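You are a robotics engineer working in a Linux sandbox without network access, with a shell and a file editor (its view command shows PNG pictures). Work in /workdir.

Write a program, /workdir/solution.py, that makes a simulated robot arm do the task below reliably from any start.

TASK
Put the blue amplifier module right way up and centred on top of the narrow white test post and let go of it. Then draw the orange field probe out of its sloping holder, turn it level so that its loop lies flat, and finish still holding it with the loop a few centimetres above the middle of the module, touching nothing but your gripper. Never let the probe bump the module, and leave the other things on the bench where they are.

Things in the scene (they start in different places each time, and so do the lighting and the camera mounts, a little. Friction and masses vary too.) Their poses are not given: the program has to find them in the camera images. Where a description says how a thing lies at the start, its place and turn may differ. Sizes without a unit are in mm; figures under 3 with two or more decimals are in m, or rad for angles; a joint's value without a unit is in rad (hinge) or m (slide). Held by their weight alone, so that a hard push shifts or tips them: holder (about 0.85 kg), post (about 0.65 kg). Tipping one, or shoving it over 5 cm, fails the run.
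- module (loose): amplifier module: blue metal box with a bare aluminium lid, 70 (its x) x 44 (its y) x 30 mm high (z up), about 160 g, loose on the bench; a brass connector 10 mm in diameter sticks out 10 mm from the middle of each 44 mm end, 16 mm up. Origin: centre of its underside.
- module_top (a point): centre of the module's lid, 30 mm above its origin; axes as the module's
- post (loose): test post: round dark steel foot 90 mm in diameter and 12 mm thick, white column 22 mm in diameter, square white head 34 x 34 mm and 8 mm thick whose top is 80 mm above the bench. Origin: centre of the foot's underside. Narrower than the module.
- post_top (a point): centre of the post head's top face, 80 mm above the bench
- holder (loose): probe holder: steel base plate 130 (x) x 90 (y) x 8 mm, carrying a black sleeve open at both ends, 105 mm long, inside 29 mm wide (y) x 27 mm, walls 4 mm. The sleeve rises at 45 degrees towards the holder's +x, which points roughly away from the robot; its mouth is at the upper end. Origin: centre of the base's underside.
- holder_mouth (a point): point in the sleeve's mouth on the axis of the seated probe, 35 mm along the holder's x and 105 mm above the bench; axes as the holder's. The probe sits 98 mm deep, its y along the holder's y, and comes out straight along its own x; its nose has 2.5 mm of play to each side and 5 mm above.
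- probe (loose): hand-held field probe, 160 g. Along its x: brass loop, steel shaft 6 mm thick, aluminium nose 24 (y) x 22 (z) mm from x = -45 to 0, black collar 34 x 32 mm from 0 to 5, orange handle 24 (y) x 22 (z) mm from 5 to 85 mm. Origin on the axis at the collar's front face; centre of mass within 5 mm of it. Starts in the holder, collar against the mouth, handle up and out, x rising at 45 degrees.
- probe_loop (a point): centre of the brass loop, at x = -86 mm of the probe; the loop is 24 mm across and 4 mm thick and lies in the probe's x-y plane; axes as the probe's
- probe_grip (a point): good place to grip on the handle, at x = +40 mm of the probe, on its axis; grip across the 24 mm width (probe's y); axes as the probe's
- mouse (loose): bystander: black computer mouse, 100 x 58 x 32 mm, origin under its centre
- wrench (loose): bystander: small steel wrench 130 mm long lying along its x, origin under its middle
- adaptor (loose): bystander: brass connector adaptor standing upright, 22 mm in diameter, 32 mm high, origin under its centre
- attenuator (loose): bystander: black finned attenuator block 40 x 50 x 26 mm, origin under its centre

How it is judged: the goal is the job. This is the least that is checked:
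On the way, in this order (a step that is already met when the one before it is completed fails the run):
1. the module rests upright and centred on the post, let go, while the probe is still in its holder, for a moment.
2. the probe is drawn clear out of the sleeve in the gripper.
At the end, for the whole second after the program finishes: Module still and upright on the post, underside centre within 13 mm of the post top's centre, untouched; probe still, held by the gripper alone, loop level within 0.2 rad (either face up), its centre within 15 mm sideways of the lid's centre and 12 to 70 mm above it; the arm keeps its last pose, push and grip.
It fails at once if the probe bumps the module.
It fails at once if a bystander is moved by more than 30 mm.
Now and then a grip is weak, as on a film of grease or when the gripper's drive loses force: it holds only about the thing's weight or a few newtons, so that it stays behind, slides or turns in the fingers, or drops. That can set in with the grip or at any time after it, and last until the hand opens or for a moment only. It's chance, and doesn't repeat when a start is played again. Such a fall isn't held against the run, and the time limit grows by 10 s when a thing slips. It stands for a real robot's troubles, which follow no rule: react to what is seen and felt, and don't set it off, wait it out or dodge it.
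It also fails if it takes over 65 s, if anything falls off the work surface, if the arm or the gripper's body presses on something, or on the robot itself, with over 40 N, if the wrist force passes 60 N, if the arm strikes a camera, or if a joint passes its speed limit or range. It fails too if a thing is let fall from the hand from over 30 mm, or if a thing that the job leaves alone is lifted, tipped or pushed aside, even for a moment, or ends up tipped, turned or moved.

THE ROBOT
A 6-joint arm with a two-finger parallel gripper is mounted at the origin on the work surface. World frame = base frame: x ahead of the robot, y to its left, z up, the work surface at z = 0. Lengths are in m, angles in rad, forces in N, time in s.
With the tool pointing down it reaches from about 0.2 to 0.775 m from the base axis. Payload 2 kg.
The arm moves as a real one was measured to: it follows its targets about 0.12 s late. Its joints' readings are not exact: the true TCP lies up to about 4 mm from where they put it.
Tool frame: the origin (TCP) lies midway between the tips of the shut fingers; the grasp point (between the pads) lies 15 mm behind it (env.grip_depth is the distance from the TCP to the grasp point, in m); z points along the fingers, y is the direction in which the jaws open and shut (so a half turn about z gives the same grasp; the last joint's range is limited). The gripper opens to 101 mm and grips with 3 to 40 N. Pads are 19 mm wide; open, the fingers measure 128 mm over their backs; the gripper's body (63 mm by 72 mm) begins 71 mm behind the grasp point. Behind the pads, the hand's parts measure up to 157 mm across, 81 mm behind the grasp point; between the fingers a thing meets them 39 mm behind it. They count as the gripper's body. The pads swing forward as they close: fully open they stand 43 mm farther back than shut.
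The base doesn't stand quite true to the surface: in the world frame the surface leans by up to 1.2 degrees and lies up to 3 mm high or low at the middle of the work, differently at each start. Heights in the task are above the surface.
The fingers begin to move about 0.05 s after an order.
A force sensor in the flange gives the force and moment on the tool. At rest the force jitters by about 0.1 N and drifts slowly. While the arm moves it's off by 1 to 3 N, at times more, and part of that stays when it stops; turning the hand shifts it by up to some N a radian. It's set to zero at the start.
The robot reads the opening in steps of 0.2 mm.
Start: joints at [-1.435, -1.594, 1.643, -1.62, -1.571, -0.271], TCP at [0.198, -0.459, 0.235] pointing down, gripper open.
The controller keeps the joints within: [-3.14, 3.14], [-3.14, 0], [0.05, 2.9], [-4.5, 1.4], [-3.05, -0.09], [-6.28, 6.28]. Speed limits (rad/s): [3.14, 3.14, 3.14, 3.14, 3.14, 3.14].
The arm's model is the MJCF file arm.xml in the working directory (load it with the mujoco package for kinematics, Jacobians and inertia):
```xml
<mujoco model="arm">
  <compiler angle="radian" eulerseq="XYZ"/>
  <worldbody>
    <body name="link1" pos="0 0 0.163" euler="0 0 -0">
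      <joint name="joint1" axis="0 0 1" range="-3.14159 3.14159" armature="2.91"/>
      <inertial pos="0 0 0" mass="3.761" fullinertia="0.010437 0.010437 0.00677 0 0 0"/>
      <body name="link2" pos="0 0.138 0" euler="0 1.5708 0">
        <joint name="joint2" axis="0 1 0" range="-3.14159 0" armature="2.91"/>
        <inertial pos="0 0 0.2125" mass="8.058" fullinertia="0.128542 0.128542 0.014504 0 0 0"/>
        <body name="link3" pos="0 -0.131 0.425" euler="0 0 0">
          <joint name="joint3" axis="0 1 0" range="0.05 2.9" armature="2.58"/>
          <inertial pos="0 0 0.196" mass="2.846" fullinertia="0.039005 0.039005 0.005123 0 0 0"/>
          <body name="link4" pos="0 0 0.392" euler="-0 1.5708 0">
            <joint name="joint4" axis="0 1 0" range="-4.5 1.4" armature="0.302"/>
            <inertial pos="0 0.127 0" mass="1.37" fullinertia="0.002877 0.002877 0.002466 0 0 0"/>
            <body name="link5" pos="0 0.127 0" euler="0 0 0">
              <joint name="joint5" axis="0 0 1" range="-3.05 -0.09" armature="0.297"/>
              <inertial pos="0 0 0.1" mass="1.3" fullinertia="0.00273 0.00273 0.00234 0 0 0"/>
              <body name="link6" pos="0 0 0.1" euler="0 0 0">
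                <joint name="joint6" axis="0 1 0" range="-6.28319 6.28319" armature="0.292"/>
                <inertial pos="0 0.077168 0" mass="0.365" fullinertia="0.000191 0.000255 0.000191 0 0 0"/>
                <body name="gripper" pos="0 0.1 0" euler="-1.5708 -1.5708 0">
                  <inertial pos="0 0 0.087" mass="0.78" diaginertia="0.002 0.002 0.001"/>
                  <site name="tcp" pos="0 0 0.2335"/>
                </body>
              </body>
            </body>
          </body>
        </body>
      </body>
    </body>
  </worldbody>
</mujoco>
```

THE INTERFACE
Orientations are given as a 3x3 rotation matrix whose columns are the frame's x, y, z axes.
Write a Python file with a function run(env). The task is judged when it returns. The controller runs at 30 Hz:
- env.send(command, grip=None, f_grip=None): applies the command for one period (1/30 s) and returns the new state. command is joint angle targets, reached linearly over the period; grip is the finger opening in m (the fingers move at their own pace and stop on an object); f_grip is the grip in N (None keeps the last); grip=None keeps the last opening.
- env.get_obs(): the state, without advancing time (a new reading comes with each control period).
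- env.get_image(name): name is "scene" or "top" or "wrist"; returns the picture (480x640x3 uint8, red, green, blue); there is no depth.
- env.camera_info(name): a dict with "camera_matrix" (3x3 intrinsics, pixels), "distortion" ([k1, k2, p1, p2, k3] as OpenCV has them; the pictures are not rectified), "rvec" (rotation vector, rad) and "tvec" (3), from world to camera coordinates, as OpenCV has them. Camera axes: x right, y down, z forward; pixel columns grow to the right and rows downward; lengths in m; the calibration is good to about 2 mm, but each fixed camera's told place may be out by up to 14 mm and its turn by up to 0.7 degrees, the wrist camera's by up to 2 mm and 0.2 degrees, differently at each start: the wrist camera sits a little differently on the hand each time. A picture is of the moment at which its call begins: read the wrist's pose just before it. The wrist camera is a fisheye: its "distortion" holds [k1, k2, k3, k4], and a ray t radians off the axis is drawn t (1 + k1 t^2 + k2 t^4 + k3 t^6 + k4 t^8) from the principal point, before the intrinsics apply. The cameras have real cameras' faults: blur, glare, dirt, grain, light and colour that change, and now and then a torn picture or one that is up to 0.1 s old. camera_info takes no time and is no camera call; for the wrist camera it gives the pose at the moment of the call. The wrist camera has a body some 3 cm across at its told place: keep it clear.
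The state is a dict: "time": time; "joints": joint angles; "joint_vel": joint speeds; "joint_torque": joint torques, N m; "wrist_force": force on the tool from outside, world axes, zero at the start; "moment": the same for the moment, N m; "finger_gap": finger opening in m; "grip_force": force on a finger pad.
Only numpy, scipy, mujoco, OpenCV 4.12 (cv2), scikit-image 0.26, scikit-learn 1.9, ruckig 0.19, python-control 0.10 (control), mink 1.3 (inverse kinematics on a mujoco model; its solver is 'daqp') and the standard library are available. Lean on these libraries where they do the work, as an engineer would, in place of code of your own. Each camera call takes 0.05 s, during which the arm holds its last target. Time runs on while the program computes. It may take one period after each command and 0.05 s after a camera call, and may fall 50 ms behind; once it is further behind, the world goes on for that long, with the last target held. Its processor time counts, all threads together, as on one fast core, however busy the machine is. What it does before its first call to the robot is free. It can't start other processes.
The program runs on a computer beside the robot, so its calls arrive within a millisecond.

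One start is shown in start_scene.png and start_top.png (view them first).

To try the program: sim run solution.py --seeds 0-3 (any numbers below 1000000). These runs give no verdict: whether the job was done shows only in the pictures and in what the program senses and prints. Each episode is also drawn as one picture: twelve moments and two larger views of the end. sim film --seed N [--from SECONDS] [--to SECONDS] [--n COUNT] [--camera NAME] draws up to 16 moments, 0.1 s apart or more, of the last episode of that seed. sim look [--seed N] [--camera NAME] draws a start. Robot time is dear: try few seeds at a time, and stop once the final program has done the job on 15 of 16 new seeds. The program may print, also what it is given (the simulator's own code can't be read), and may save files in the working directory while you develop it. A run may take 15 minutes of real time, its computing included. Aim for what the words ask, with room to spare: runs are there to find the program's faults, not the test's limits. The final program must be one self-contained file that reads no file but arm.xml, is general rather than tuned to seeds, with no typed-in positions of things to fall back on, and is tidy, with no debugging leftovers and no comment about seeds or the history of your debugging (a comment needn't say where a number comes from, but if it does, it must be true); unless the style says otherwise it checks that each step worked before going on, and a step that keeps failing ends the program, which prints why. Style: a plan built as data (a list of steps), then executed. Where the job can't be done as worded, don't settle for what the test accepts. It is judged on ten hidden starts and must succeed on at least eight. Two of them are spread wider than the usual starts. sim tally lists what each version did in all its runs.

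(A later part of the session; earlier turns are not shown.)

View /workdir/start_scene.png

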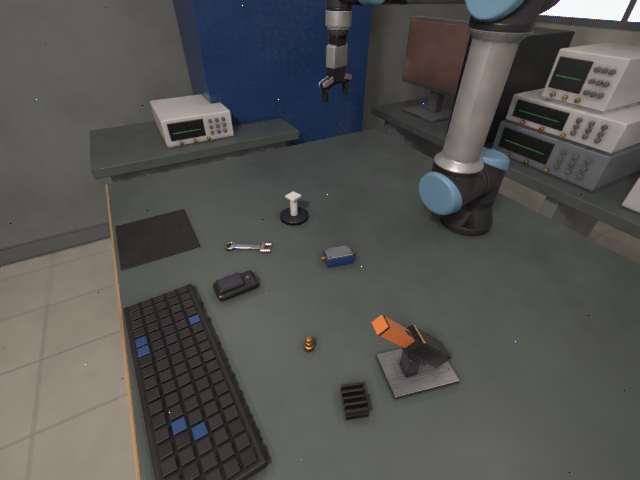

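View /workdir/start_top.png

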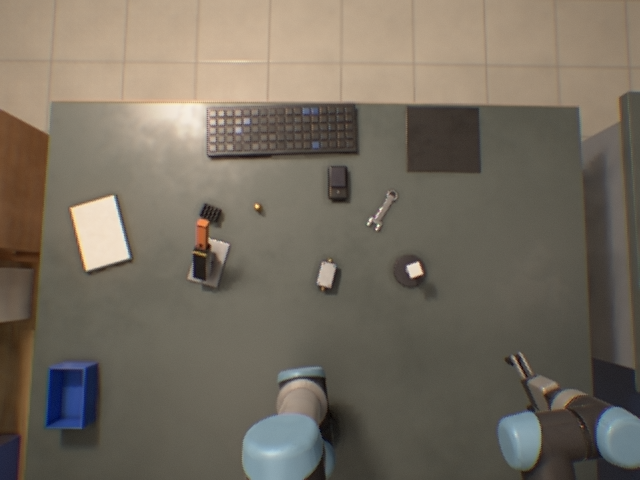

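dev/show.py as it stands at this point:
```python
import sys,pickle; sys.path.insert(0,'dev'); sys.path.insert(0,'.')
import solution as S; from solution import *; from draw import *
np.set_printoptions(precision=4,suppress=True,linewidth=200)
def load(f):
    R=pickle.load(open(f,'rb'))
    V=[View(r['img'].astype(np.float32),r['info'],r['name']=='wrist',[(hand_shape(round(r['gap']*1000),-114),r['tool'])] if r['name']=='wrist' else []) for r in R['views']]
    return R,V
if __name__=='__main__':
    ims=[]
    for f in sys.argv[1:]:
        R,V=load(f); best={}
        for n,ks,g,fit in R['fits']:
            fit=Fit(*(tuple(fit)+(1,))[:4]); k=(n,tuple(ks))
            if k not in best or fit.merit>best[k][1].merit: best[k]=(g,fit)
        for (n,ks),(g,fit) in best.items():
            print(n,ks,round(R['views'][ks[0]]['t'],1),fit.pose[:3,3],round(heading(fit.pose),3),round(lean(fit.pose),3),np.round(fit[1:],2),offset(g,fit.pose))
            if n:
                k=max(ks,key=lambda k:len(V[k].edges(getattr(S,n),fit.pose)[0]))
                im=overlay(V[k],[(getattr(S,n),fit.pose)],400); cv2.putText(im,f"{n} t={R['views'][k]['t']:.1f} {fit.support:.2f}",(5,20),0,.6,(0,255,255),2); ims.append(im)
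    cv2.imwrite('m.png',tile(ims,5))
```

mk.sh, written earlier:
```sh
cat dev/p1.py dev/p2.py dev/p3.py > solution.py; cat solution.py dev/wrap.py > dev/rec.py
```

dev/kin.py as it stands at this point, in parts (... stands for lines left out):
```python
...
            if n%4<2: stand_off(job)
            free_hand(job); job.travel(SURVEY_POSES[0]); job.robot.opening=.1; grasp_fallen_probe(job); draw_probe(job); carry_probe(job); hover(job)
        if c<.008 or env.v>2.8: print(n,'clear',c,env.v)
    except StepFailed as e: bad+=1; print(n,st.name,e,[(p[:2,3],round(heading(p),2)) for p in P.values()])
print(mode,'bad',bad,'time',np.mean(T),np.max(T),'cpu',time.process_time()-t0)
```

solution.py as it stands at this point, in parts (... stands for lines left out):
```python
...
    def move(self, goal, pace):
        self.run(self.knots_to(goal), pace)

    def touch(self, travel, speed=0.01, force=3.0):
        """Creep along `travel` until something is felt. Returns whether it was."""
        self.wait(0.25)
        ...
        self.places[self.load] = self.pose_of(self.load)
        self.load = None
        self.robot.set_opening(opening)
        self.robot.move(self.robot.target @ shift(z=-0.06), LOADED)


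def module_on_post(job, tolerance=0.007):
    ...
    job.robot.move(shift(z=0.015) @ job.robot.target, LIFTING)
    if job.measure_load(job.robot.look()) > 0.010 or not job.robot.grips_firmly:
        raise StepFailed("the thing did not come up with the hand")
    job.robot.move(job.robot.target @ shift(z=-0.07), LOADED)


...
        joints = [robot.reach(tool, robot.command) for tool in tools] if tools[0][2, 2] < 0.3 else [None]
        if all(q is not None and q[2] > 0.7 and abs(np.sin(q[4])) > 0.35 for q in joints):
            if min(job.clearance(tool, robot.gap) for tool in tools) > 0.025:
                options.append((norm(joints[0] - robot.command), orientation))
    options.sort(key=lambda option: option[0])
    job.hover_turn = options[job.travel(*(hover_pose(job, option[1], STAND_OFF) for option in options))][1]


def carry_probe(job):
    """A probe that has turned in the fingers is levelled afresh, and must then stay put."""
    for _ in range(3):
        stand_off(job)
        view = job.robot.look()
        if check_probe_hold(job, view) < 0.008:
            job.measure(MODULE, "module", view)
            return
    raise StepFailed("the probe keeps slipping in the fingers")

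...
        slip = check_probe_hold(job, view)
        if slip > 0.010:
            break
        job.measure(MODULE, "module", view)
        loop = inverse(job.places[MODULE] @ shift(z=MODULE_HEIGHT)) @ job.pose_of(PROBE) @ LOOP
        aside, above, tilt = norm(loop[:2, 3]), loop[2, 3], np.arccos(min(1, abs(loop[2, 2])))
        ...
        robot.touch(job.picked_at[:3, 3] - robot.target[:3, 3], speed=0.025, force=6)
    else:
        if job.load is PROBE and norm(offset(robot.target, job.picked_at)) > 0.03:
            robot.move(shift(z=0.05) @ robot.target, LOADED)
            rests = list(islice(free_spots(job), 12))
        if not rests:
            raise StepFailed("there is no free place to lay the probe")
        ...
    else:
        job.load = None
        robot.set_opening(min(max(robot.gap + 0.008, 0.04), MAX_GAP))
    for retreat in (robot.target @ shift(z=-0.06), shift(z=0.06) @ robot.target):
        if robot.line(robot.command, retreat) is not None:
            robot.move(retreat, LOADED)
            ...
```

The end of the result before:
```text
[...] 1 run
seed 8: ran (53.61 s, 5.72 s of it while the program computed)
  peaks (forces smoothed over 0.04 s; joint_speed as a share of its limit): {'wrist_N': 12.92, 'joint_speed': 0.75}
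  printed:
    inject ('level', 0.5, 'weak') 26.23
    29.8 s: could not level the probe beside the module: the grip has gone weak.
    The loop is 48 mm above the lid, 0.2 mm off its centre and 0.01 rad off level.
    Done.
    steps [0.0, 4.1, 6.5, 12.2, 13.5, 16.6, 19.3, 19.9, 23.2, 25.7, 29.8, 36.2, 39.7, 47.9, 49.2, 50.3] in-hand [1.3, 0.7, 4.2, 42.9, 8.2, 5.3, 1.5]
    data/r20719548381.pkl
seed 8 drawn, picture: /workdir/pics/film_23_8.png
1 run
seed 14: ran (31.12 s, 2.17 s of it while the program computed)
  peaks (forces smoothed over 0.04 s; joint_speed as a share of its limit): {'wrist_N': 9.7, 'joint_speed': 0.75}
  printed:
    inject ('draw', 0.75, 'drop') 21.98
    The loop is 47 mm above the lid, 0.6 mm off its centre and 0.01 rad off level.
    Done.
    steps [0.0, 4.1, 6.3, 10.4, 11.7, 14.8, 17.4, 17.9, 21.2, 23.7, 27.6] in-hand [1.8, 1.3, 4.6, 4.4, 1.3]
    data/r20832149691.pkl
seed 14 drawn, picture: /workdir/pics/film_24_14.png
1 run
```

```bash
cd /workdir; python dev/show.py data/r20593966104.pkl | tail -12;  python -c "
import cv2; a=cv2.imread('m.png'); cv2.imwrite('m.png',a[800:])"; cat k_down.txt | cut -c1-100; sim film --seed 7 --from 35 --to 53 --n 12 --camera scene
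```

View /workdir/m.png

View /workdir/pics/part_4_7.png

View /workdir/pics/film_23_8.png

```text
HOLDER (12, 13) 27.8 [0.441  0.322  0.0057] -0.271 0.036 [0.75 0.   0.93] [-0.0028 -0.0044  0.0013  0.011  -0.012  -0.0173]
PROBE (12, 13) 27.8 [0.6513 0.194  0.0258] -0.342 1.682 [0.57 0.63 0.87] [-0.0044 -0.0048  0.0088  0.0859 -0.0876  0.018 ]
MODULE (12, 13) 27.8 [ 0.523  -0.3502  0.0789] -0.01 0.003 [0.75 0.84 0.93] [-0.0007  0.0005 -0.001  -0.0014 -0.0028 -0.0104]
PROBE (14,) 32.4 [0.6514 0.1953 0.0262] -0.355 1.652 [0.7  0.82 0.79] [ 0.0001 -0.0003  0.0004 -0.0306  0.0021 -0.0126]
PROBE (15,) 36.4 [0.6501 0.1959 0.0384] -0.353 1.647 [0.74 0.86 0.7 ] [-0.0013  0.0004 -0.0026  0.0006  0.017   0.0019]
PROBE (16,) 43.2 [ 0.3624 -0.3489  0.1562] 3.12 0.005 [0.7  0.8  0.73] [ 0.0002 -0.0017 -0.0005  0.003   0.0043 -0.0221]
POST (18, 19) 53.6 [ 0.5207 -0.3475  0.0005] 1.033 0.015 [0.69 0.   0.48] [-0.0001 -0.0026  0.0006 -0.0058  0.0037 -0.0145]
HOLDER (18, 19) 53.6 [0.4411 0.3221 0.0065] -0.275 0.043 [0.76 0.   0.93] [-0.0028 -0.0056  0.0008  0.0057 -0.004  -0.0042]
PROBE (18, 19) 53.6 [ 0.337  -0.2391  0.0126] 0.948 1.544 [0.65 0.95 0.84] [-0.0007 -0.0023 -0.0044  0.0421 -0.0663  0.0686]
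MODULE (18, 19) 53.6 [ 0.5229 -0.35    0.0792] 3.131 0.003 [0.75 0.84 0.92] [ 0.0021 -0.0024 -0.0013 -0.001  -0.0025  0.1407]
PROBE (20,) 58.1 [ 0.3376 -0.2389  0.0138] 0.944 1.525 [0.66 0.99 0.83] [ 0.0006  0.0002  0.0012 -0.0125 -0.0149 -0.0045]
PROBE (21,) 62.2 [ 0.3375 -0.2403  0.0251] 0.93 1.516 [0.75 0.95 0.73] [-0.     -0.0015 -0.0035 -0.0306  0.0115 -0.0139]
13 down there is no clear way to the next pose [(array([ 0.416, -0.088]), np.float64(0.0)), (array([
20 down the pose is out of reach [(array([ 0.355, -0.177]), np.float64(0.0)), (array([0.443, 0.365])
23 down the pose is out of reach [(array([ 0.424, -0.157]), np.float64(0.0)), (array([0.489, 0.267])
36 down the pose is out of reach [(array([ 0.331, -0.289]), np.float64(0.0)), (array([0.409, 0.23 ])
43 down the pose is out of reach [(array([ 0.323, -0.296]), np.float64(0.0)), (array([0.466, 0.211])
56 down the pose is out of reach [(array([ 0.436, -0.127]), np.float64(0.0)), (array([0.343, 0.256])
down bad 6 time 26.846666666667158 30.100000000000655 cpu 1.5826517099999933
picture: /workdir/pics/part_4_7.png
```

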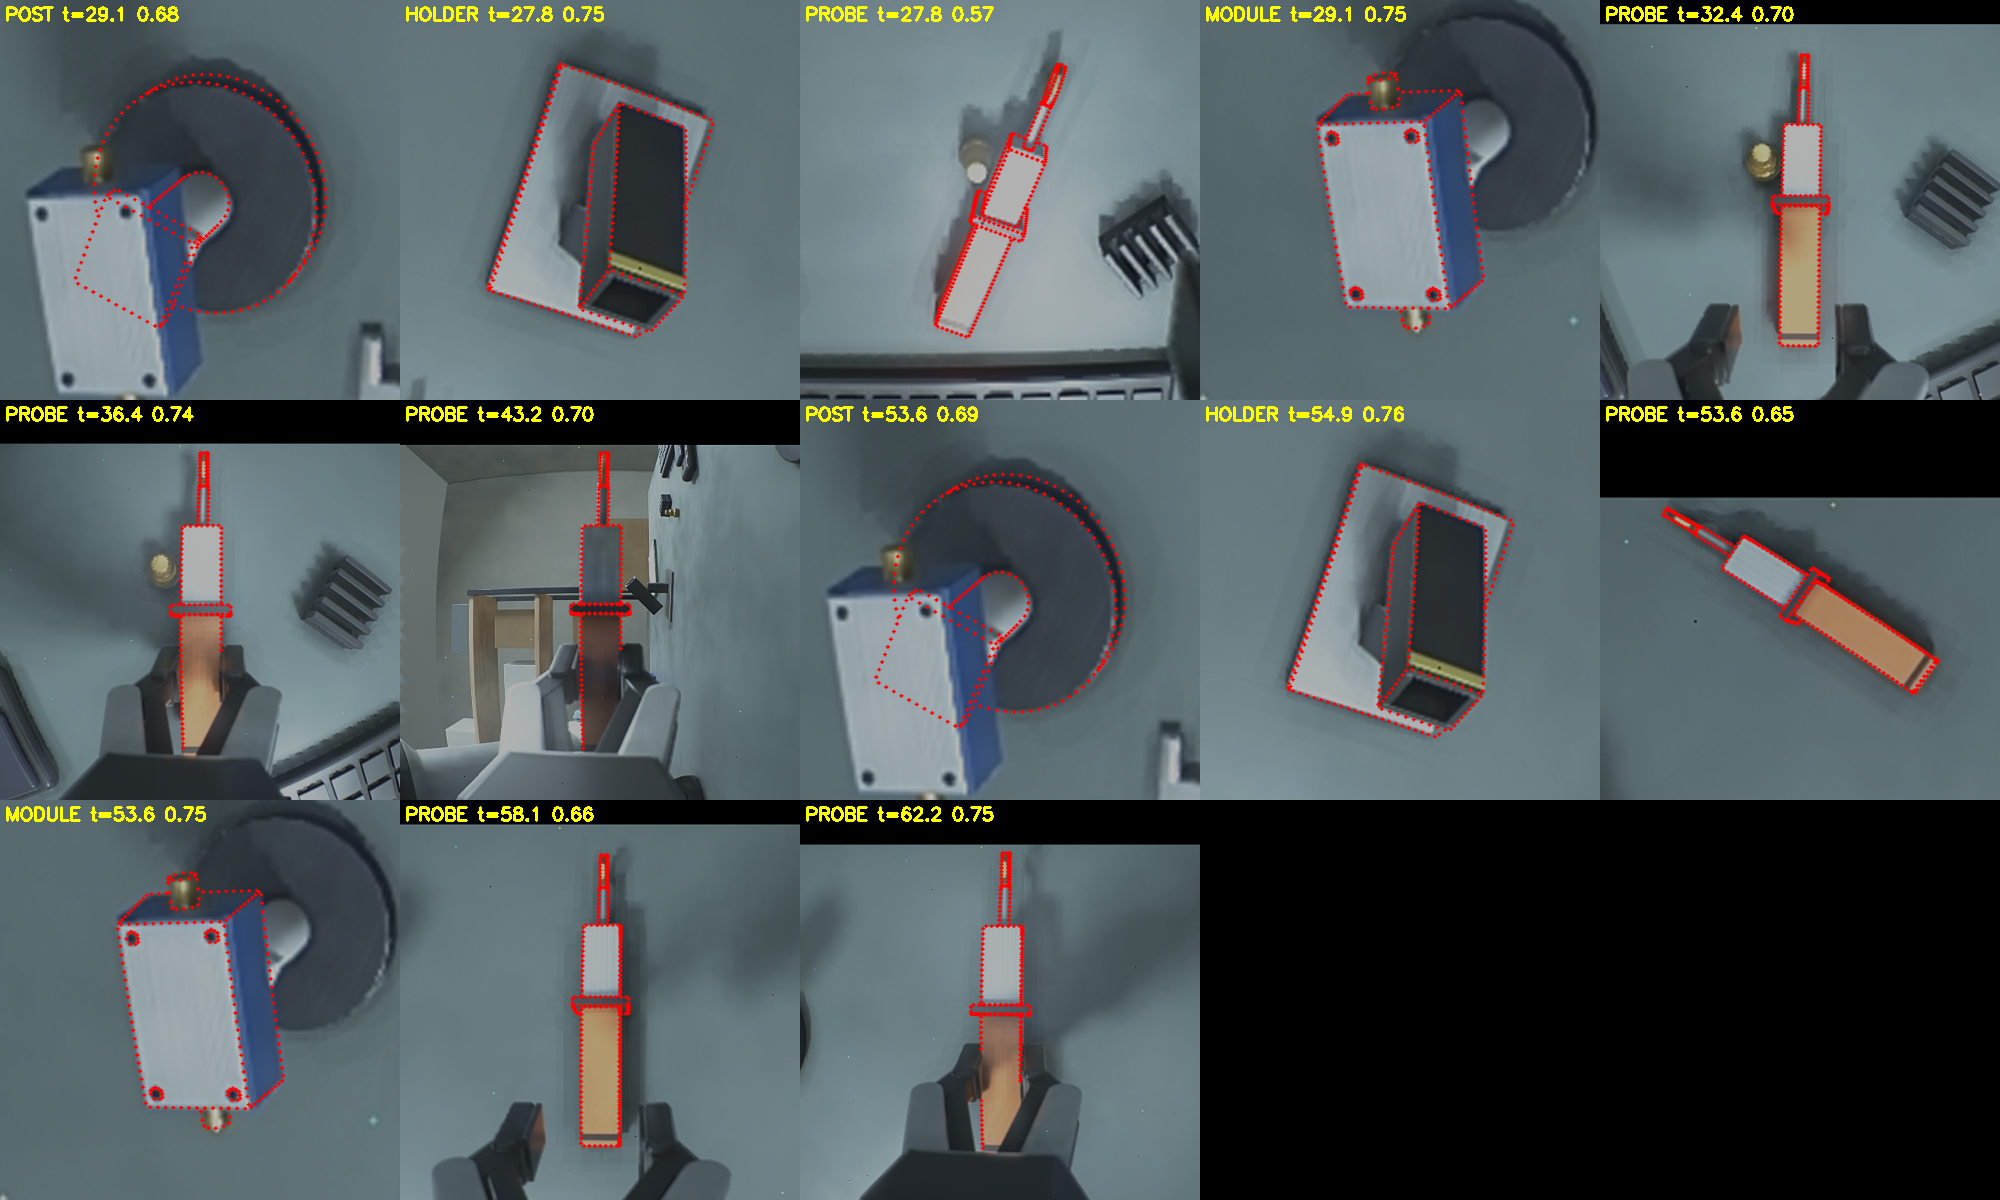

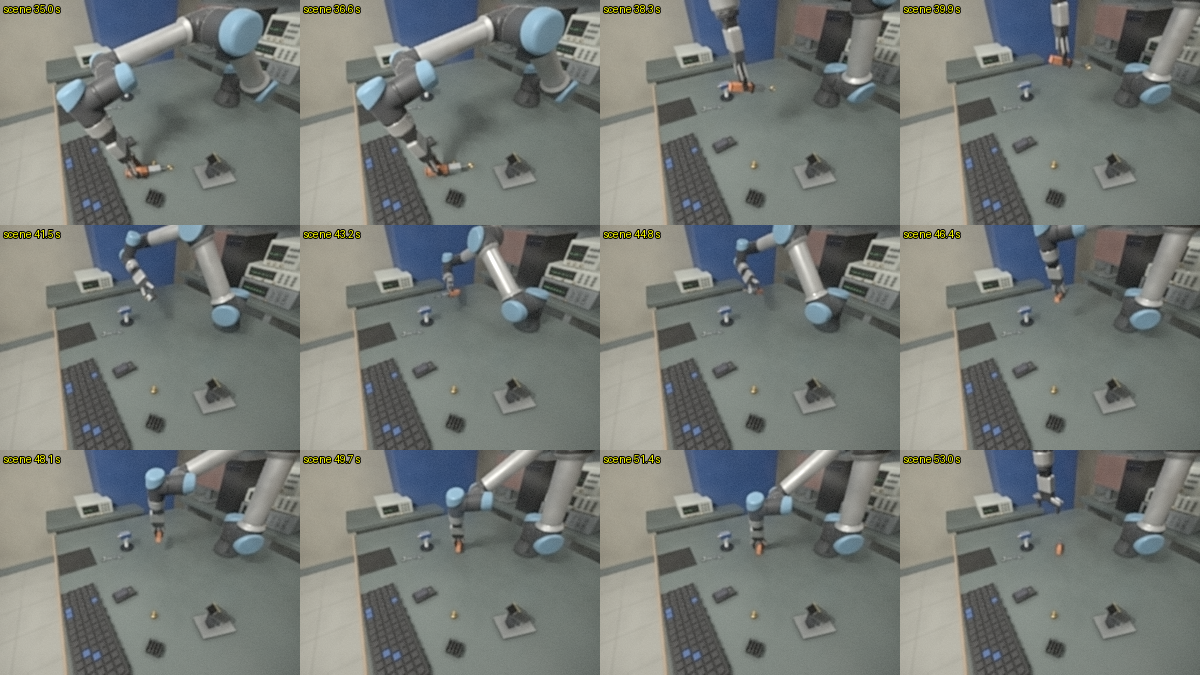

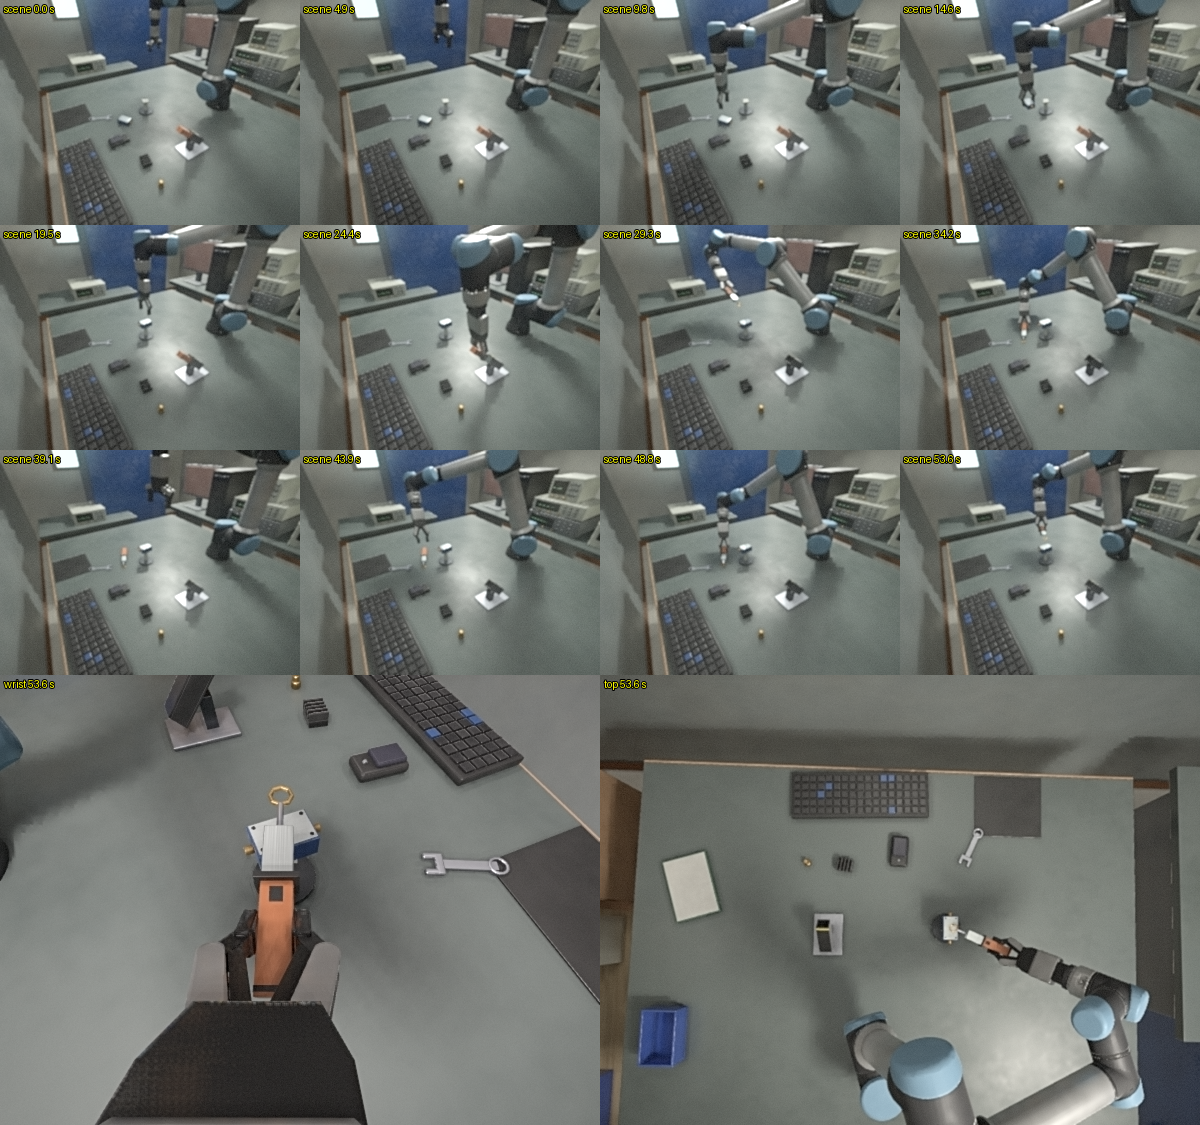

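```bash
cd /workdir; python - <<'E'
def rep(a,b,new):
    global s
    i=s.index(a); j=s.index(b,i); s=s[:i]+new+s[j:]
def sub(a,b):
    global s
    assert a in s,a; s=s.replace(a,b)
s=open('dev/p3.py').read()
sub('''            job.measure(MODULE, "module", view)
            return''','''            sight_module(job, view)
            return''')
sub('''        job.measure(MODULE, "module", view)
        loop =''','''        sight_module(job, view)
        loop =''')
sub('''def carry_probe''','''def sight_module(job, view):
    """Measure the module past the probe, unless the way the probe is held puts it out of view."""
    if job.without(view, MODULE).edges(MODULE, job.places[MODULE]).cover > 0.4:
        job.measure(MODULE, "module", view)


def carry_probe''')
sub("options.append((norm(joints[0] - robot.command), orientation))","distance = norm(offset(robot.target, tools[0])[:3])\n                options.append((norm(joints[0] - robot.command) + 6 * distance, orientation))")
sub('''        self.robot.move(self.robot.target @ shift(z=-0.06), LOADED)
''','''        self.robot.back_away()
''')
rep("    for retreat in (robot","\n\n# ----","    robot.back_away()\n")
sub("            robot.move(shift(z=0.05) @ robot.target, LOADED)\n","            robot.back_away()\n")
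sub("robot.move(job.robot.target @ shift(z=-0.07), LOADED)","robot.back_away()")
open('dev/p3.py','w').write(s)
s=open('dev/p2.py').read()
sub("    def touch(",'''    def back_away(self):
        """Withdraw a short way along the fingers, or straight up, if the arm's reach allows."""
        for goal in (self.target @ shift(z=-0.065), shift(z=0.065) @ self.target):
            knots = self.line(self.command, goal)
            if knots is not None:
                self.run(knots, LOADED)
                return

    def touch(''')
open('dev/p2.py','w').write(s)
s=open('dev/kin.py').read()
sub("S.print=","S.sight_module=lambda *a:0; S.print=")
sub("    except StepFailed as e: bad+=1;","    except StepFailed as e: import traceback; print([f.name for f in traceback.extract_tb(e.__traceback__)]); bad+=1;")
open('dev/kin.py','w').write(s)
E
sh dev/mk.sh; export OMP_NUM_THREADS=1 OPENBLAS_NUM_THREADS=1; for m in down side bench; do python dev/kin.py $m 80 > k_$m.txt 2>&1 & done; python dev/kin.py nom 300 > k_nom.txt 2>&1; wait; tail -n 14 k_{down,side,bench,nom}.txt | sed 's/np.float64//g;s/array//g'| cut -c1-200; sed -n '/^# -* the state of the job/,$p' solution.py
```

```text
==> k_down.txt <==
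8 down there is no clear way to the next pose [(([ 0.413, -0.247]), (0.0)), (([0.464, 0.257]), (-0.09)), (([0.597, 0.031]), (0.97)), (([0.499, 0.254]), (-0.09))]
['<module>', 'stand_off', 'travel']
13 down there is no clear way to the next pose [(([ 0.416, -0.088]), (0.0)), (([0.455, 0.202]), (0.42)), (([0.596, 0.019]), (-3.09)), (([0.487, 0.216]), (0.42))]
['<module>', 'free_hand', 'set_down', 'travel']
21 down there is no clear way to the next pose [(([ 0.577, -0.275]), (0.0)), (([0.506, 0.072]), (0.51)), (([ 0.593, -0.133]), (-1.78)), (([0.536, 0.09 ]), (0.51))]
['<module>', 'stand_off', 'travel']
25 down there is no clear way to the next pose [(([ 0.466, -0.375]), (0.0)), (([0.547, 0.113]), (-0.8)), (([ 0.585, -0.1  ]), (0.43)), (([0.572, 0.088]), (-0.8))]
['<module>', 'stand_off', 'travel']
37 down there is no clear way to the next pose [(([ 0.587, -0.193]), (0.0)), (([0.407, 0.323]), (0.04)), (([ 0.485, -0.062]), (-1.27)), (([0.442, 0.325]), (0.04))]
['<module>', 'stand_off', 'travel']
41 down there is no clear way to the next pose [(([ 0.499, -0.338]), (0.0)), (([0.303, 0.083]), (0.47)), (([0.567, 0.064]), (-1.96)), (([0.334, 0.099]), (0.47))]
['<module>', 'free_hand', 'set_down', 'travel']
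68 down there is no clear way to the next pose [(([ 0.525, -0.39 ]), (0.0)), (([0.35 , 0.101]), (0.56)), (([0.515, 0.105]), (-1.67)), (([0.38, 0.12]), (0.56))]
down bad 9 time 26.384166666667134 29.700000000000635 cpu 2.294368528000007

==> k_side.txt <==
side bad 0 time 26.61083333333381 30.73333333333402 cpu 0.7704587389999915

==> k_bench.txt <==
bench bad 0 time 24.44416666666704 28.966666666667265 cpu 0.5891661730000024

==> k_nom.txt <==
nom bad 0 time 26.46211111111159 30.13333333333399 cpu 1.852626679000025
# ---------------------------------------------------------------- the state of the job

MIN_SUPPORT = 0.35          # of an outline, to believe that a thing is there
MIN_HELD_SUPPORT = 0.28     # the same for a thing in the hand, which is seen out of focus
LOW_THINGS = 0.05           # transits stay above this height, and so above the bystanders
HOVER = 0.048               # height of the loop over the lid
STAND_OFF = 0.075           # the probe is levelled this far short of the module
DRAW = 0.128                # how far the probe is drawn to clear the sleeve
GRIP_X = 0.034              # where along the probe its handle is gripped
HIGH_POSE = shift(0.46, 0, 0.35) @ pointing_down(np.pi)
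SURVEY_POSES = [shift(y=y) @ HIGH_POSE for y in (0.16, -0.16)]

# How far a pose may be from its guess: along x, y, z, and about them.
STANDING = (0.02, 0.02, 0.005, 0.012, 0.012, 0.2)
FALLEN = (0.02, 0.02, 0.007, 0.04, 0.1, 0.2)
IN_HAND = (0.008, 0.002, 0.003, 0.01, 0.15, 0.01)


@dataclass
class Job:
    """What is known of the bench, and the moves that depend on it."""
    robot: Robot
    places: dict = field(default_factory=dict)      # shape -> pose, for the things not in the hand
    clutter: np.ndarray = None                      # on GRID: how busy the bench looks
    load: Shape = None                              # the thing in the hand
    in_hand: np.ndarray = None                      # its pose in the tool frame
    as_gripped: np.ndarray = None                   # the same at the moment of gripping
    picked_at: np.ndarray = None                    # the tool's pose at that moment
    disturbed: bool = False                         # whether things may have fallen since the start
    module_checked: bool = False                    # whether it has been seen resting on the post
    hover_turn: np.ndarray = None                   # the probe's orientation over the module

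    def pose_of(self, shape):
        return self.robot.tool @ self.in_hand if shape is self.load else self.places[shape]

    def movers(self, tool, gap):
        hand = [(hand_shape(round(1000 * gap)), tool), (self.robot.camera_body, tool)]
        return hand + [(self.load, tool @ self.in_hand)] if self.load else hand

    def clearance(self, tool, gap, ignore=None):
        """Least distance between the hand, with its load, and the things on the bench."""
        return min((separation(*mover, shape, pose) for mover in self.movers(tool, gap)
                    for shape, pose in self.places.items() if shape is not ignore), default=1.0)

    def room(self, tool):
        """For a transit: the clearance, also of a probe that swings down, and the height to spare."""
        gap = max(self.robot.gap, self.robot.opening)
        lowest = min(apply(pose, shape.points)[:, 2].min() for shape, pose in self.movers(tool, gap))
        swung = [tool @ self.turned_in_hand(angle) for angle in (-0.3, -0.6)] if self.load is PROBE else []
        clear = min((separation(PROBE, pose, *other) for pose in swung for other in self.places.items()
                     if other[0] is MODULE), default=1.0)
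        return np.array([self.clearance(tool, gap), clear, lowest - LOW_THINGS])

    def turned_in_hand(self, angle):
        """The load's pose in the hand after pivoting between the pads."""
        return about((0, 0, -self.robot.grip_depth), turn(y=angle)) @ self.in_hand

    def route(self, goal):
        """Legs of joint knots to a pose, or None: direct, over the top, or by way of HIGH_POSE."""
        robot = self.robot
        start = robot.target
        margin = np.minimum(np.minimum(self.room(start), self.room(goal)) - 0.002, 0.02)
        heights = (0.0, max(start[2, 3], goal[2, 3]), 0.24, 0.30, 0.38)
        for detour, height in product(([], [robot.reach(HIGH_POSE, robot.command)]), heights):
            rise, drop = (max(0.0, height - pose[2, 3]) for pose in (start, goal))
            up = robot.line(robot.command, shift(z=0.0 if detour else rise) @ start)
            over = robot.reach(shift(z=drop) @ goal, robot.command)
            down = None if over is None else robot.line(over, goal)
            if up is None or down is None:
                continue
            across = [np.linspace(a, b, 4 + int(np.abs(b - a).max() / 0.06))
                      for a, b in pairwise([up[-1], *detour, over])]
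            legs = [leg for leg in (up, *across, down) if np.abs(leg[-1] - leg[0]).max() > 1e-3]
            if all(np.all(self.room(robot.forward(q)) >= margin) and not robot.is_cramped(q)
                   for leg in legs for q in leg):
                return legs
        return None

    def travel(self, *goals):
        """Go to the first of the poses to which there is a clear way. Returns its number."""
        for number, legs in enumerate(map(self.route, goals)):
            if legs is not None:
                for leg in legs:
                    self.robot.run(leg, LOADED if self.load else FREE)
                return number
        raise StepFailed("there is no clear way to the next pose")

    def best_grasp(self, shape, options, gap):
        """Of (tool pose, penalty) options, the reachable one that keeps best clear of the neighbours."""
        rated = []
        for tool, penalty in options:
            approach = [tool @ shift(z=-back) for back in (0, 0.045, 0.09)]
            joints = [self.robot.reach(pose, self.robot.command) for pose in approach]
            if all(q is not None for q in joints):
                clear = min(self.clearance(pose, gap, shape) for pose in approach)
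                twist = abs(joints[0][5] - np.pi)
                hand = apply(tool, hand_shape(round(1000 * gap)).points)
                crowding = self.clutter[cells(hand[hand[:, 2] < LOW_THINGS - 0.01])].sum()
                rated.append((min(clear, 0.02) - penalty - 0.001 * twist - 0.002 * crowding, tool))
        if not rated:
            raise StepFailed("no grasp is within reach")
        return max(rated, key=lambda option: option[0])[1]

    def without(self, view, shape):
        """The view, with every other thing marked as able to hide this shape."""
        others = [(other, self.pose_of(other)) for other in [*self.places, self.load]
                  if other is not None and other is not shape]
        marked = copy(view)
        marked.blockers = view.blockers + others
        return marked

    def measure(self, shape, name, view, spread=STANDING):
        """Update a thing's pose from a close view."""
        fit = search(shape, [self.places[shape]], [self.without(view, shape)], spread, 0.016)
        if fit.support < MIN_SUPPORT:
            raise StepFailed(f"the {name} is not where it was expected")
        self.places[shape] = fit.pose
        return fit.pose

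    def measure_load(self, view):
        """Update the load's pose in the hand. Returns how far it has moved in the fingers."""
        tool = self.robot.tool
        fit = search(self.load, [tool @ self.in_hand], [view], IN_HAND, 0.003, tool, keep=2)
        if fit.support < 0.55:
            slipped = [shift(z=-sag) @ tool @ self.turned_in_hand(angle)
                       for angle in np.arange(-0.9, 0.91, 0.075) for sag in (0, 0.012)]
            rival = search(self.load, slipped, [view], IN_HAND, 0.008, tool)
            if rival.support > fit.support + 0.12:
                fit = rival
        if fit.support < MIN_HELD_SUPPORT:
            raise StepFailed("the thing has moved out of place in the fingers")
        before, self.in_hand = self.in_hand, inverse(tool) @ fit.pose
        return norm(apply(self.in_hand, self.load.points) - apply(before, self.load.points), axis=1).max()

    def pick(self, shape, tool, width):
        """Come in along the fingers and grip. Where a thing has fallen, feel the way in."""
        self.robot.move(tool @ shift(z=-0.04), LOADED)
        if not self.disturbed or tool[2, 3] > 0.1:
            self.robot.move(tool, CAREFUL)
        elif self.robot.touch(0.04 * tool[:3, 2], speed=0.02, force=4):
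            if norm(offset(self.robot.target, tool)[:3]) > 0.005:
                pads = apply(self.robot.target, [(0, side * (self.robot.gap / 2 + 0.007), 0) for side in (-1, 1)])
                self.clutter[norm(GRID[..., None, :2] - pads[:, :2], axis=3).min(2) < 0.012] = 1
                raise StepFailed("something is in the way of the fingers")
            tool = tool @ shift(z=-0.006)
            self.robot.move(tool, CAREFUL)
        self.robot.grip(width)
        self.load, self.picked_at = shape, tool
        self.in_hand = self.as_gripped = inverse(tool) @ self.places.pop(shape)

    def release(self, opening):
        """Let go of the load where it is, and back away along the fingers."""
        self.places[self.load] = self.pose_of(self.load)
        self.load = None
        self.robot.set_opening(opening)
        self.robot.back_away()


def module_on_post(job, tolerance=0.007):
    relative = inverse(job.places[POST]) @ job.pose_of(MODULE)
    return (job.load is not MODULE and norm(relative[:2, 3]) < tolerance
            and abs(relative[2, 3] - POST_HEIGHT) < 0.012 and lean(relative) < 0.15)


def check_probe_hold(job, view):
    """See that the pads still hold the handle firmly. Returns how far the probe has moved in them."""
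    slip = job.measure_load(view)
    x, y, z = apply(inverse(job.in_hand), (0, 0, -job.robot.grip_depth))
    if not job.robot.grips_firmly:
        raise StepFailed("the grip has gone weak")
    if not 0.005 < x < 0.078 or np.hypot(y, z) > 0.018:
        raise StepFailed("the probe is sliding out of the fingers")
    return slip


def loop_in_sleeve(job):
    """How far the loop's centre lies inside the sleeve's mouth, or None if the probe is clear of it."""
    x, y, z = apply(inverse(job.places[HOLDER] @ SEAT) @ job.pose_of(PROBE), LOOP[:3, 3])
    return -x if -0.11 < x < 0.022 and abs(y) < 0.018 and abs(z) < 0.022 else None


# ---------------------------------------------------------------- steps: finding things

def find(shape, name, leads, views, convincing=0.55):
    """The best fit among leads, the likeliest first. A lead is a spread and rival lists of guesses."""
    best = Fit(None, 0.0, 0.0, 0.0)
    for spread, *rivals in leads:
        fits = [search(shape, guesses, views, spread, 0.04, keep=max(2, 4 // len(rivals)))
                for guesses in rivals]
        best = max(best, *fits, key=lambda fit: fit.merit)
        if best.merit > convincing:
            break
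    if best.support < MIN_SUPPORT:
        raise StepFailed(f"the {name} is not to be seen")
    return best.pose


def module_leads(job, views):
    def lying(place, roll, height, span):
        return spun(place, shift(z=height / 2) @ turn(x=roll) @ shift(z=-MODULE_HEIGHT / 2), span, 0.13)

    spread = FALLEN if job.disturbed else STANDING
    if job.disturbed:
        yield STANDING, spun(job.places[POST][:3, 3], shift(z=POST_HEIGHT), np.pi, 0.13)
    blue, bright = (likely_places(cue, views) for cue in (colour_cue("blue", 0.02), lid_cue))
    for number, place in enumerate(blue):
        yield spread, lying(place, 0, MODULE_HEIGHT, np.pi)
        yield spread, lying(place, np.pi / 2, MODULE_WIDTH, 2 * np.pi), lying(place, np.pi, MODULE_HEIGHT, np.pi)
        for lid in bright[number:number + 1]:
            yield spread, lying(lid, 0, MODULE_HEIGHT, np.pi)


def probe_leads(job, views):
    seat = job.places[HOLDER] @ SEAT
    yield STANDING, [seat]
    for place in likely_places(colour_cue("orange", 0.015), views, 2):
        for height, pitch in ((0.017, 0.05), (0.025, -0.2), (0.035, 0.25)):
            guesses = spun(place, shift(-0.045, 0, height) @ turn(y=pitch), 2 * np.pi, 0.08)
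            on_side = [guess @ turn(x=np.pi / 2) for guess in guesses]
            half = len(guesses) // 2
            yield FALLEN, guesses[:half], guesses[half:], on_side[:half], on_side[half:]
        yield FALLEN, [seat @ about((0, 0, -0.008), turn(y=droop)) @ shift(x=out)
                       for out in (0.02, 0.05, 0.07) for droop in np.arange(0, 1.0, 0.1)]


def survey(job):
    """Find everything from two high wrist views, helped by the fixed cameras."""
    robot, places = job.robot, job.places
    first = HOLDER not in places
    fixed = [robot.look(camera) for camera in (("scene", "top") if first else ("scene",))]
    robot.opening, views = MAX_GAP, []
    for pose in SURVEY_POSES[::1 if first or robot.target[1, 3] > 0 else -1]:
        job.travel(pose)
        views.append(robot.look())

    if first:
        leads = ((STANDING, spun(place, np.eye(4), np.pi / 2, 0.2))
                 for place in likely_places(post_cue, fixed + views))
        places[POST] = find(POST, "post", leads, views)
        leads = ((STANDING, spun(place, shift(x=-0.065), 2 * np.pi, 0.07))
                 for place in likely_places(colour_cue("orange", 0.135), fixed + views))
        places[HOLDER] = find(LOADED_HOLDER, "holder", leads, views, 0.45)
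        places[PROBE] = places[HOLDER] @ SEAT
        job.clutter = clutter_map(views + fixed[1:])
    else:
        for shape, name in ((POST, "post"), (HOLDER, "holder")):
            places[shape] = find(shape, name, [(STANDING, [places[shape]])],
                                 [job.without(view, shape) for view in views])
        places[PROBE] = find(PROBE, "probe", probe_leads(job, fixed + views),
                             [job.without(view, PROBE) for view in views], 0.62)
    places[MODULE] = find(MODULE, "module", module_leads(job, fixed + views),
                          [job.without(view, MODULE) for view in views], 0.62)
    if job.picked_at is None:
        job.clutter[norm(GRID[..., :2] - places[MODULE][:2, 3], axis=2) < 0.06] = 0


def over_post(job):
    return shift(*job.places[POST][:3, 3]) @ shift(z=0.18) @ pointing_down(np.pi)


def measure_post(job):
    job.travel(over_post(job))
    job.measure(POST, "post", job.robot.look())


# ---------------------------------------------------------------- steps: the module

def close_in(job, shape, name, tool, spread):
    """Measure a thing from just short of a grasp. Returns the grasp, corrected."""
    before = job.places[shape]
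    job.travel(tool @ shift(z=-0.09))
    after = job.measure(shape, name, job.robot.look(), spread)
    step = offset(before, after)
    return about(before[:3, 3] + step[:3], turn(z=step[5])) @ shift(*step[:3]) @ tool


def right_module(job):
    """Roll a fallen module lid up by its connectors, a quarter turn at a time."""
    robot, swing, span = job.robot, 0.62, 0.090
    for _ in range(2):
        pose = job.places[MODULE]
        roll = np.arctan2(pose[2, 1], pose[2, 2])
        if abs(roll) < np.pi / 4:
            return
        way = -np.sign(roll)
        robot.opening = MAX_GAP
        axle = shift(*apply(pose, CONNECTOR_AXIS)) @ turn(z=heading(pose)) @ shift(z=0.002)
        reach_in = shift(z=pad_setback(span) + 0.007)
        tool = job.best_grasp(MODULE, [(axle @ turn(x=-way * swing) @ pointing_down(yaw) @ reach_in, 0)
                                       for yaw in (-np.pi / 2, np.pi / 2)], MAX_GAP)
        job.pick(MODULE, close_in(job, MODULE, "module", tool, FALLEN), span)
        rolled = job.pose_of(MODULE) @ about(CONNECTOR_AXIS, turn(x=2 * way * swing))
        robot.move(shift(z=0.025) @ robot.target, LIFTING)
        robot.move(shift(z=0.02) @ rolled @ inverse(job.in_hand), LOADED)
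        robot.touch((0, 0, -0.035), speed=0.012)
        job.release(MAX_GAP)
        flat = turn(z=heading(pose)) @ turn(x=(round(roll / (np.pi / 2)) + way) * np.pi / 2)
        x, y, _ = apply(job.places[MODULE], CONNECTOR_AXIS)
        height = apply(pose, MODULE_BODY)[:, 2].min() - (apply(flat, MODULE_BODY - CONNECTOR_AXIS))[:, 2].min()
        job.places[MODULE] = shift(x, y, height) @ flat @ shift(*np.negative(CONNECTOR_AXIS))


def grasp_module(job):
    gap = job.robot.opening = MODULE_WIDTH + 0.018
    centre, depth = job.places[MODULE] @ shift(z=0.018), shift(z=job.robot.grip_depth)
    tool = job.best_grasp(MODULE, [(centre @ pointing_down(yaw) @ turn(y=tilt) @ depth, 0.01 * abs(tilt))
                                   for yaw in (0, np.pi) for tilt in (0, -0.25, 0.25, -0.5, 0.5)], gap)
    spread = FALLEN if job.disturbed else STANDING
    job.pick(MODULE, close_in(job, MODULE, "module", tool, spread), MODULE_WIDTH)


def lift(job):
    job.robot.move(shift(z=0.015) @ job.robot.target, LIFTING)
    if job.measure_load(job.robot.look()) > 0.010 or not job.robot.grips_firmly:
        raise StepFailed("the thing did not come up with the hand")
    job.robot.back_away()


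def seat_on_post(job, height):
    """The tool pose that holds the module level, at a height over the middle of the post."""
    level = job.places[POST] @ shift(z=POST_HEIGHT + height) @ turn(z=-heading(job.places[POST]))
    return min((level @ turn(z=yaw) @ inverse(job.in_hand) for yaw in (0, np.pi)),
               key=lambda tool: tool[0, 0])


def carry_module(job):
    job.travel(seat_on_post(job, 0.025))
    job.measure_load(job.robot.look())


def place_module(job):
    robot = job.robot
    robot.move(seat_on_post(job, 0.008), CAREFUL)
    # A weak grip lets the module ride up in the fingers before the post can be felt.
    if not robot.touch((0, 0, -0.022)) and job.measure_load(robot.look()) < 0.004:
        raise StepFailed("the post was not felt under the module")
    job.release(MODULE_WIDTH + 0.03)
    job.module_checked = False


def check_module(job):
    job.travel(over_post(job))
    job.measure(MODULE, "module", job.robot.look())
    if not module_on_post(job):
        raise StepFailed("the module does not sit centred on the post")
    job.module_checked = True


# ---------------------------------------------------------------- steps: the probe

def on_handle(job, x, slant):
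    """The tool in the probe's frame: fingers slanting towards the loop, the camera on that side."""
    return shift(x=x) @ turn(y=slant) @ pointing_down(np.pi) @ shift(z=job.robot.grip_depth)


def probe_seated(job):
    return PROBE in job.places and norm(offset(job.places[PROBE], job.places[HOLDER] @ SEAT)[:3]) < 0.012


def grasp_seated_probe(job):
    """A steep slant puts the handle near the finger links, which stop a slipping probe's swing."""
    robot, holder = job.robot, job.places[HOLDER]
    robot.opening = HANDLE_WIDTH + 0.026
    for slant in (0.96, 0.78, 0.6, 0.4):
        grasp = on_handle(job, GRIP_X, slant)
        joints = robot.reach(holder @ SEAT @ shift(x=DRAW + 0.01) @ grasp, robot.command)
        if joints is not None and joints[2] > 0.45:
            break
    job.travel(holder @ SEAT @ grasp @ shift(0.03, 0, -0.085))
    fit = search(LOADED_HOLDER, [holder], [robot.look()], STANDING, 0.016)
    if fit.support < MIN_SUPPORT:
        raise StepFailed("the holder is not where it was expected")
    job.places.update({HOLDER: fit.pose, PROBE: fit.pose @ SEAT})
    job.pick(PROBE, fit.pose @ SEAT @ grasp, HANDLE_WIDTH)


def grasp_fallen_probe(job):
    robot, probe = job.robot, job.places[PROBE]
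    gap = robot.opening = HANDLE_WIDTH + 0.016
    face_up = probe @ turn(x=-np.pi / 2) if lean(probe) > 1.1 else probe
    options = [(face_up @ shift(z=0.005) @ on_handle(job, x, slant), 0.01 * (0.7 - slant) + 0.1 * abs(x - GRIP_X))
               for x in (0.024, GRIP_X, 0.05, 0.066) for slant in (0.7, 0.4, 0.1, -0.3)]
    job.pick(PROBE, close_in(job, PROBE, "probe", job.best_grasp(PROBE, options, gap), FALLEN), HANDLE_WIDTH)
    # The handle is 2 mm thinner than it is wide, so the fingers tell which way it really lay.
    if (robot.gap < HANDLE_WIDTH - 0.0018) != (lean(probe) > 1.1):
        job.in_hand = job.as_gripped = job.in_hand @ turn(x=np.pi / 2)


def draw_probe(job):
    """Draw the probe along the middle of the sleeve, or lift it if it lies on the bench."""
    robot, seat = job.robot, job.places[HOLDER] @ SEAT
    depth = loop_in_sleeve(job)
    if depth is None:
        lift(job)
        return
    for out in (-LOOP[0, 3] - depth + 0.004, DRAW):
        robot.move(seat @ shift(out, 0, 0.002) @ inverse(job.in_hand), CAREFUL)
    check_probe_hold(job, robot.look())
    if loop_in_sleeve(job) is not None:
        raise StepFailed("the probe slipped on its way out of the sleeve")


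def hover_pose(job, orientation, back=0.0):
    """The tool pose that holds the loop over the lid, or `back` short of it."""
    lid = apply(job.places[MODULE], (0, 0, MODULE_HEIGHT))
    return shift(*lid) @ shift(z=HOVER) @ orientation @ shift(x=back) @ inverse(job.in_hand @ LOOP)


def stand_off(job):
    """Hold the probe level beside the module, on the side that the arm reaches most easily."""
    robot, options = job.robot, []
    for yaw, face in product(np.arange(16) * np.pi / 8, (0, np.pi)):
        orientation = turn(z=yaw) @ turn(x=face)
        tools = [hover_pose(job, orientation, back) for back in (STAND_OFF, 0)]
        joints = [robot.reach(tool, robot.command) for tool in tools] if tools[0][2, 2] < 0.3 else [None]
        if all(q is not None and q[2] > 0.7 and abs(np.sin(q[4])) > 0.35 for q in joints):
            if min(job.clearance(tool, robot.gap) for tool in tools) > 0.025:
                distance = norm(offset(robot.target, tools[0])[:3])
                options.append((norm(joints[0] - robot.command) + 6 * distance, orientation))
    options.sort(key=lambda option: option[0])
    job.hover_turn = options[job.travel(*(hover_pose(job, option[1], STAND_OFF) for option in options))][1]


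def sight_module(job, view):
    """Measure the module past the probe, unless the way the probe is held puts it out of view."""
    if job.without(view, MODULE).edges(MODULE, job.places[MODULE]).cover > 0.4:
        job.measure(MODULE, "module", view)


def carry_probe(job):
    """A probe that has turned in the fingers is levelled afresh, and must then stay put."""
    for _ in range(3):
        stand_off(job)
        view = job.robot.look()
        if check_probe_hold(job, view) < 0.008:
            sight_module(job, view)
            return
    raise StepFailed("the probe keeps slipping in the fingers")


def hover(job):
    """Bring the loop over the lid, and see that it is there and stays still."""
    robot = job.robot
    for _ in range(4):
        robot.move(hover_pose(job, job.hover_turn), CAREFUL)
        view = robot.look()
        slip = check_probe_hold(job, view)
        if slip > 0.010:
            break
        sight_module(job, view)
        loop = inverse(job.places[MODULE] @ shift(z=MODULE_HEIGHT)) @ job.pose_of(PROBE) @ LOOP
        aside, above, tilt = norm(loop[:2, 3]), loop[2, 3], np.arccos(min(1, abs(loop[2, 2])))
        if slip < 0.003 and aside < 0.005 and abs(above - HOVER) < 0.01 and tilt < 0.08:
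            print(f"The loop is {1000 * above:.0f} mm above the lid, {1000 * aside:.1f} mm "
                  f"off its centre and {tilt:.2f} rad off level.")
            return
    raise StepFailed("the probe does not stay put in the fingers")


# ---------------------------------------------------------------- steps: after a failure

def free_spots(job):
    """Tool poses that lay the probe on an empty stretch of bench, the best first."""
    robot = job.robot
    cost = ring_mean(job.clutter, 0, 0.14) + 0.05 * norm(GRID - robot.target[:3, 3], axis=2)
    spots, cost = GRID[::8, ::8].reshape(-1, 3), cost[::8, ::8].ravel()
    level = turn(x=np.pi / 2) if abs(job.as_gripped[1, 2]) > 0.7 else np.eye(4)
    for (x, y, _), side in product(spots[np.argsort(cost)], (1, -1)):
        lying = shift(x, y, job.places[HOLDER][2, 3] + 0.018) @ turn(z=np.arctan2(y, x) + side * np.pi / 2)
        tool = min((lying @ level @ turn(x=face) @ inverse(job.as_gripped) for face in (0, np.pi)),
                   key=lambda pose: pose[2, 2])
        if (0.36 < np.hypot(x, y) < 0.62 and abs(y) < 0.3 and x > 0.33
                and job.clearance(tool, robot.gap) > 0.05 and robot.reach(tool, robot.command) is not None):
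            yield tool


def set_down(job):
    """Put back whatever is still in the fingers, so that it can be gripped afresh."""
    robot, rests = job.robot, [job.picked_at]
    depth = loop_in_sleeve(job) if job.load is PROBE else None
    if depth is not None and depth > -0.01:
        robot.touch(job.picked_at[:3, 3] - robot.target[:3, 3], speed=0.025, force=6)
    else:
        if job.load is PROBE and norm(offset(robot.target, job.picked_at)) > 0.03:
            robot.back_away()
            rests = list(islice(free_spots(job), 12))
        if not rests:
            raise StepFailed("there is no free place to lay the probe")
        if norm(offset(robot.target, rests[0])) > 0.03:
            job.picked_at = rests[job.travel(*(shift(z=0.10) @ rest for rest in rests))]
            robot.move(shift(z=0.02) @ job.picked_at, CAREFUL)
        robot.touch(job.picked_at[:3, 3] - robot.target[:3, 3] - (0, 0, 0.003), speed=0.012, force=5)
    job.release(min(robot.gap + 0.025, MAX_GAP))


def free_hand(job):
    """End up with open, empty fingers, clear of the things on the bench."""
    robot = job.robot
    job.disturbed = job.picked_at is not None
    if robot.held_width:
        set_down(job)
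    else:
        job.load = None
        robot.set_opening(min(max(robot.gap + 0.008, 0.04), MAX_GAP))
    robot.back_away()


# ---------------------------------------------------------------- the plan

class Step(NamedTuple):
    name: str
    action: Callable
    needed: Callable = lambda job: True


def module_astray(job):
    return not module_on_post(job)


PLAN = [
    Step("free the hand", free_hand, lambda job: job.robot.opening < MAX_GAP or bool(job.places)),
    Step("survey the bench", survey),
    Step("measure the post", measure_post, module_astray),
    Step("turn the module lid up", right_module, lambda job: lean(job.places[MODULE]) > np.pi / 4),
    Step("grasp the module", grasp_module, module_astray),
    Step("lift the module", lift, lambda job: job.load is MODULE),
    Step("carry the module to the post", carry_module, lambda job: job.load is MODULE),
    Step("set the module on the post", place_module, lambda job: job.load is MODULE),
    Step("check the module", check_module, lambda job: not job.module_checked),
    Step("grasp the probe in its holder", grasp_seated_probe, probe_seated),
    Step("grasp the fallen probe", grasp_fallen_probe, lambda job: job.load is None),
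    Step("draw the probe out", draw_probe),
    Step("level the probe beside the module", carry_probe),
    Step("hold the loop over the module", hover),
]
MAX_FAILURES = 3


def run(env):
    """Work through the plan. After a failure start it again, skipping what is already done."""
    job, failures = Job(Robot(env)), Counter()
    while True:
        try:
            for step in PLAN:
                if step.needed(job):
                    step.action(job)
            print("Done.")
            return
        except StepFailed as reason:
            failures[step.name] += 1
            print(f"{job.robot.state['time']:.1f} s: could not {step.name}: {reason}.")
            if failures[step.name] == MAX_FAILURES:
                print(f"Giving up: that step has failed {MAX_FAILURES} times.")
                return
```

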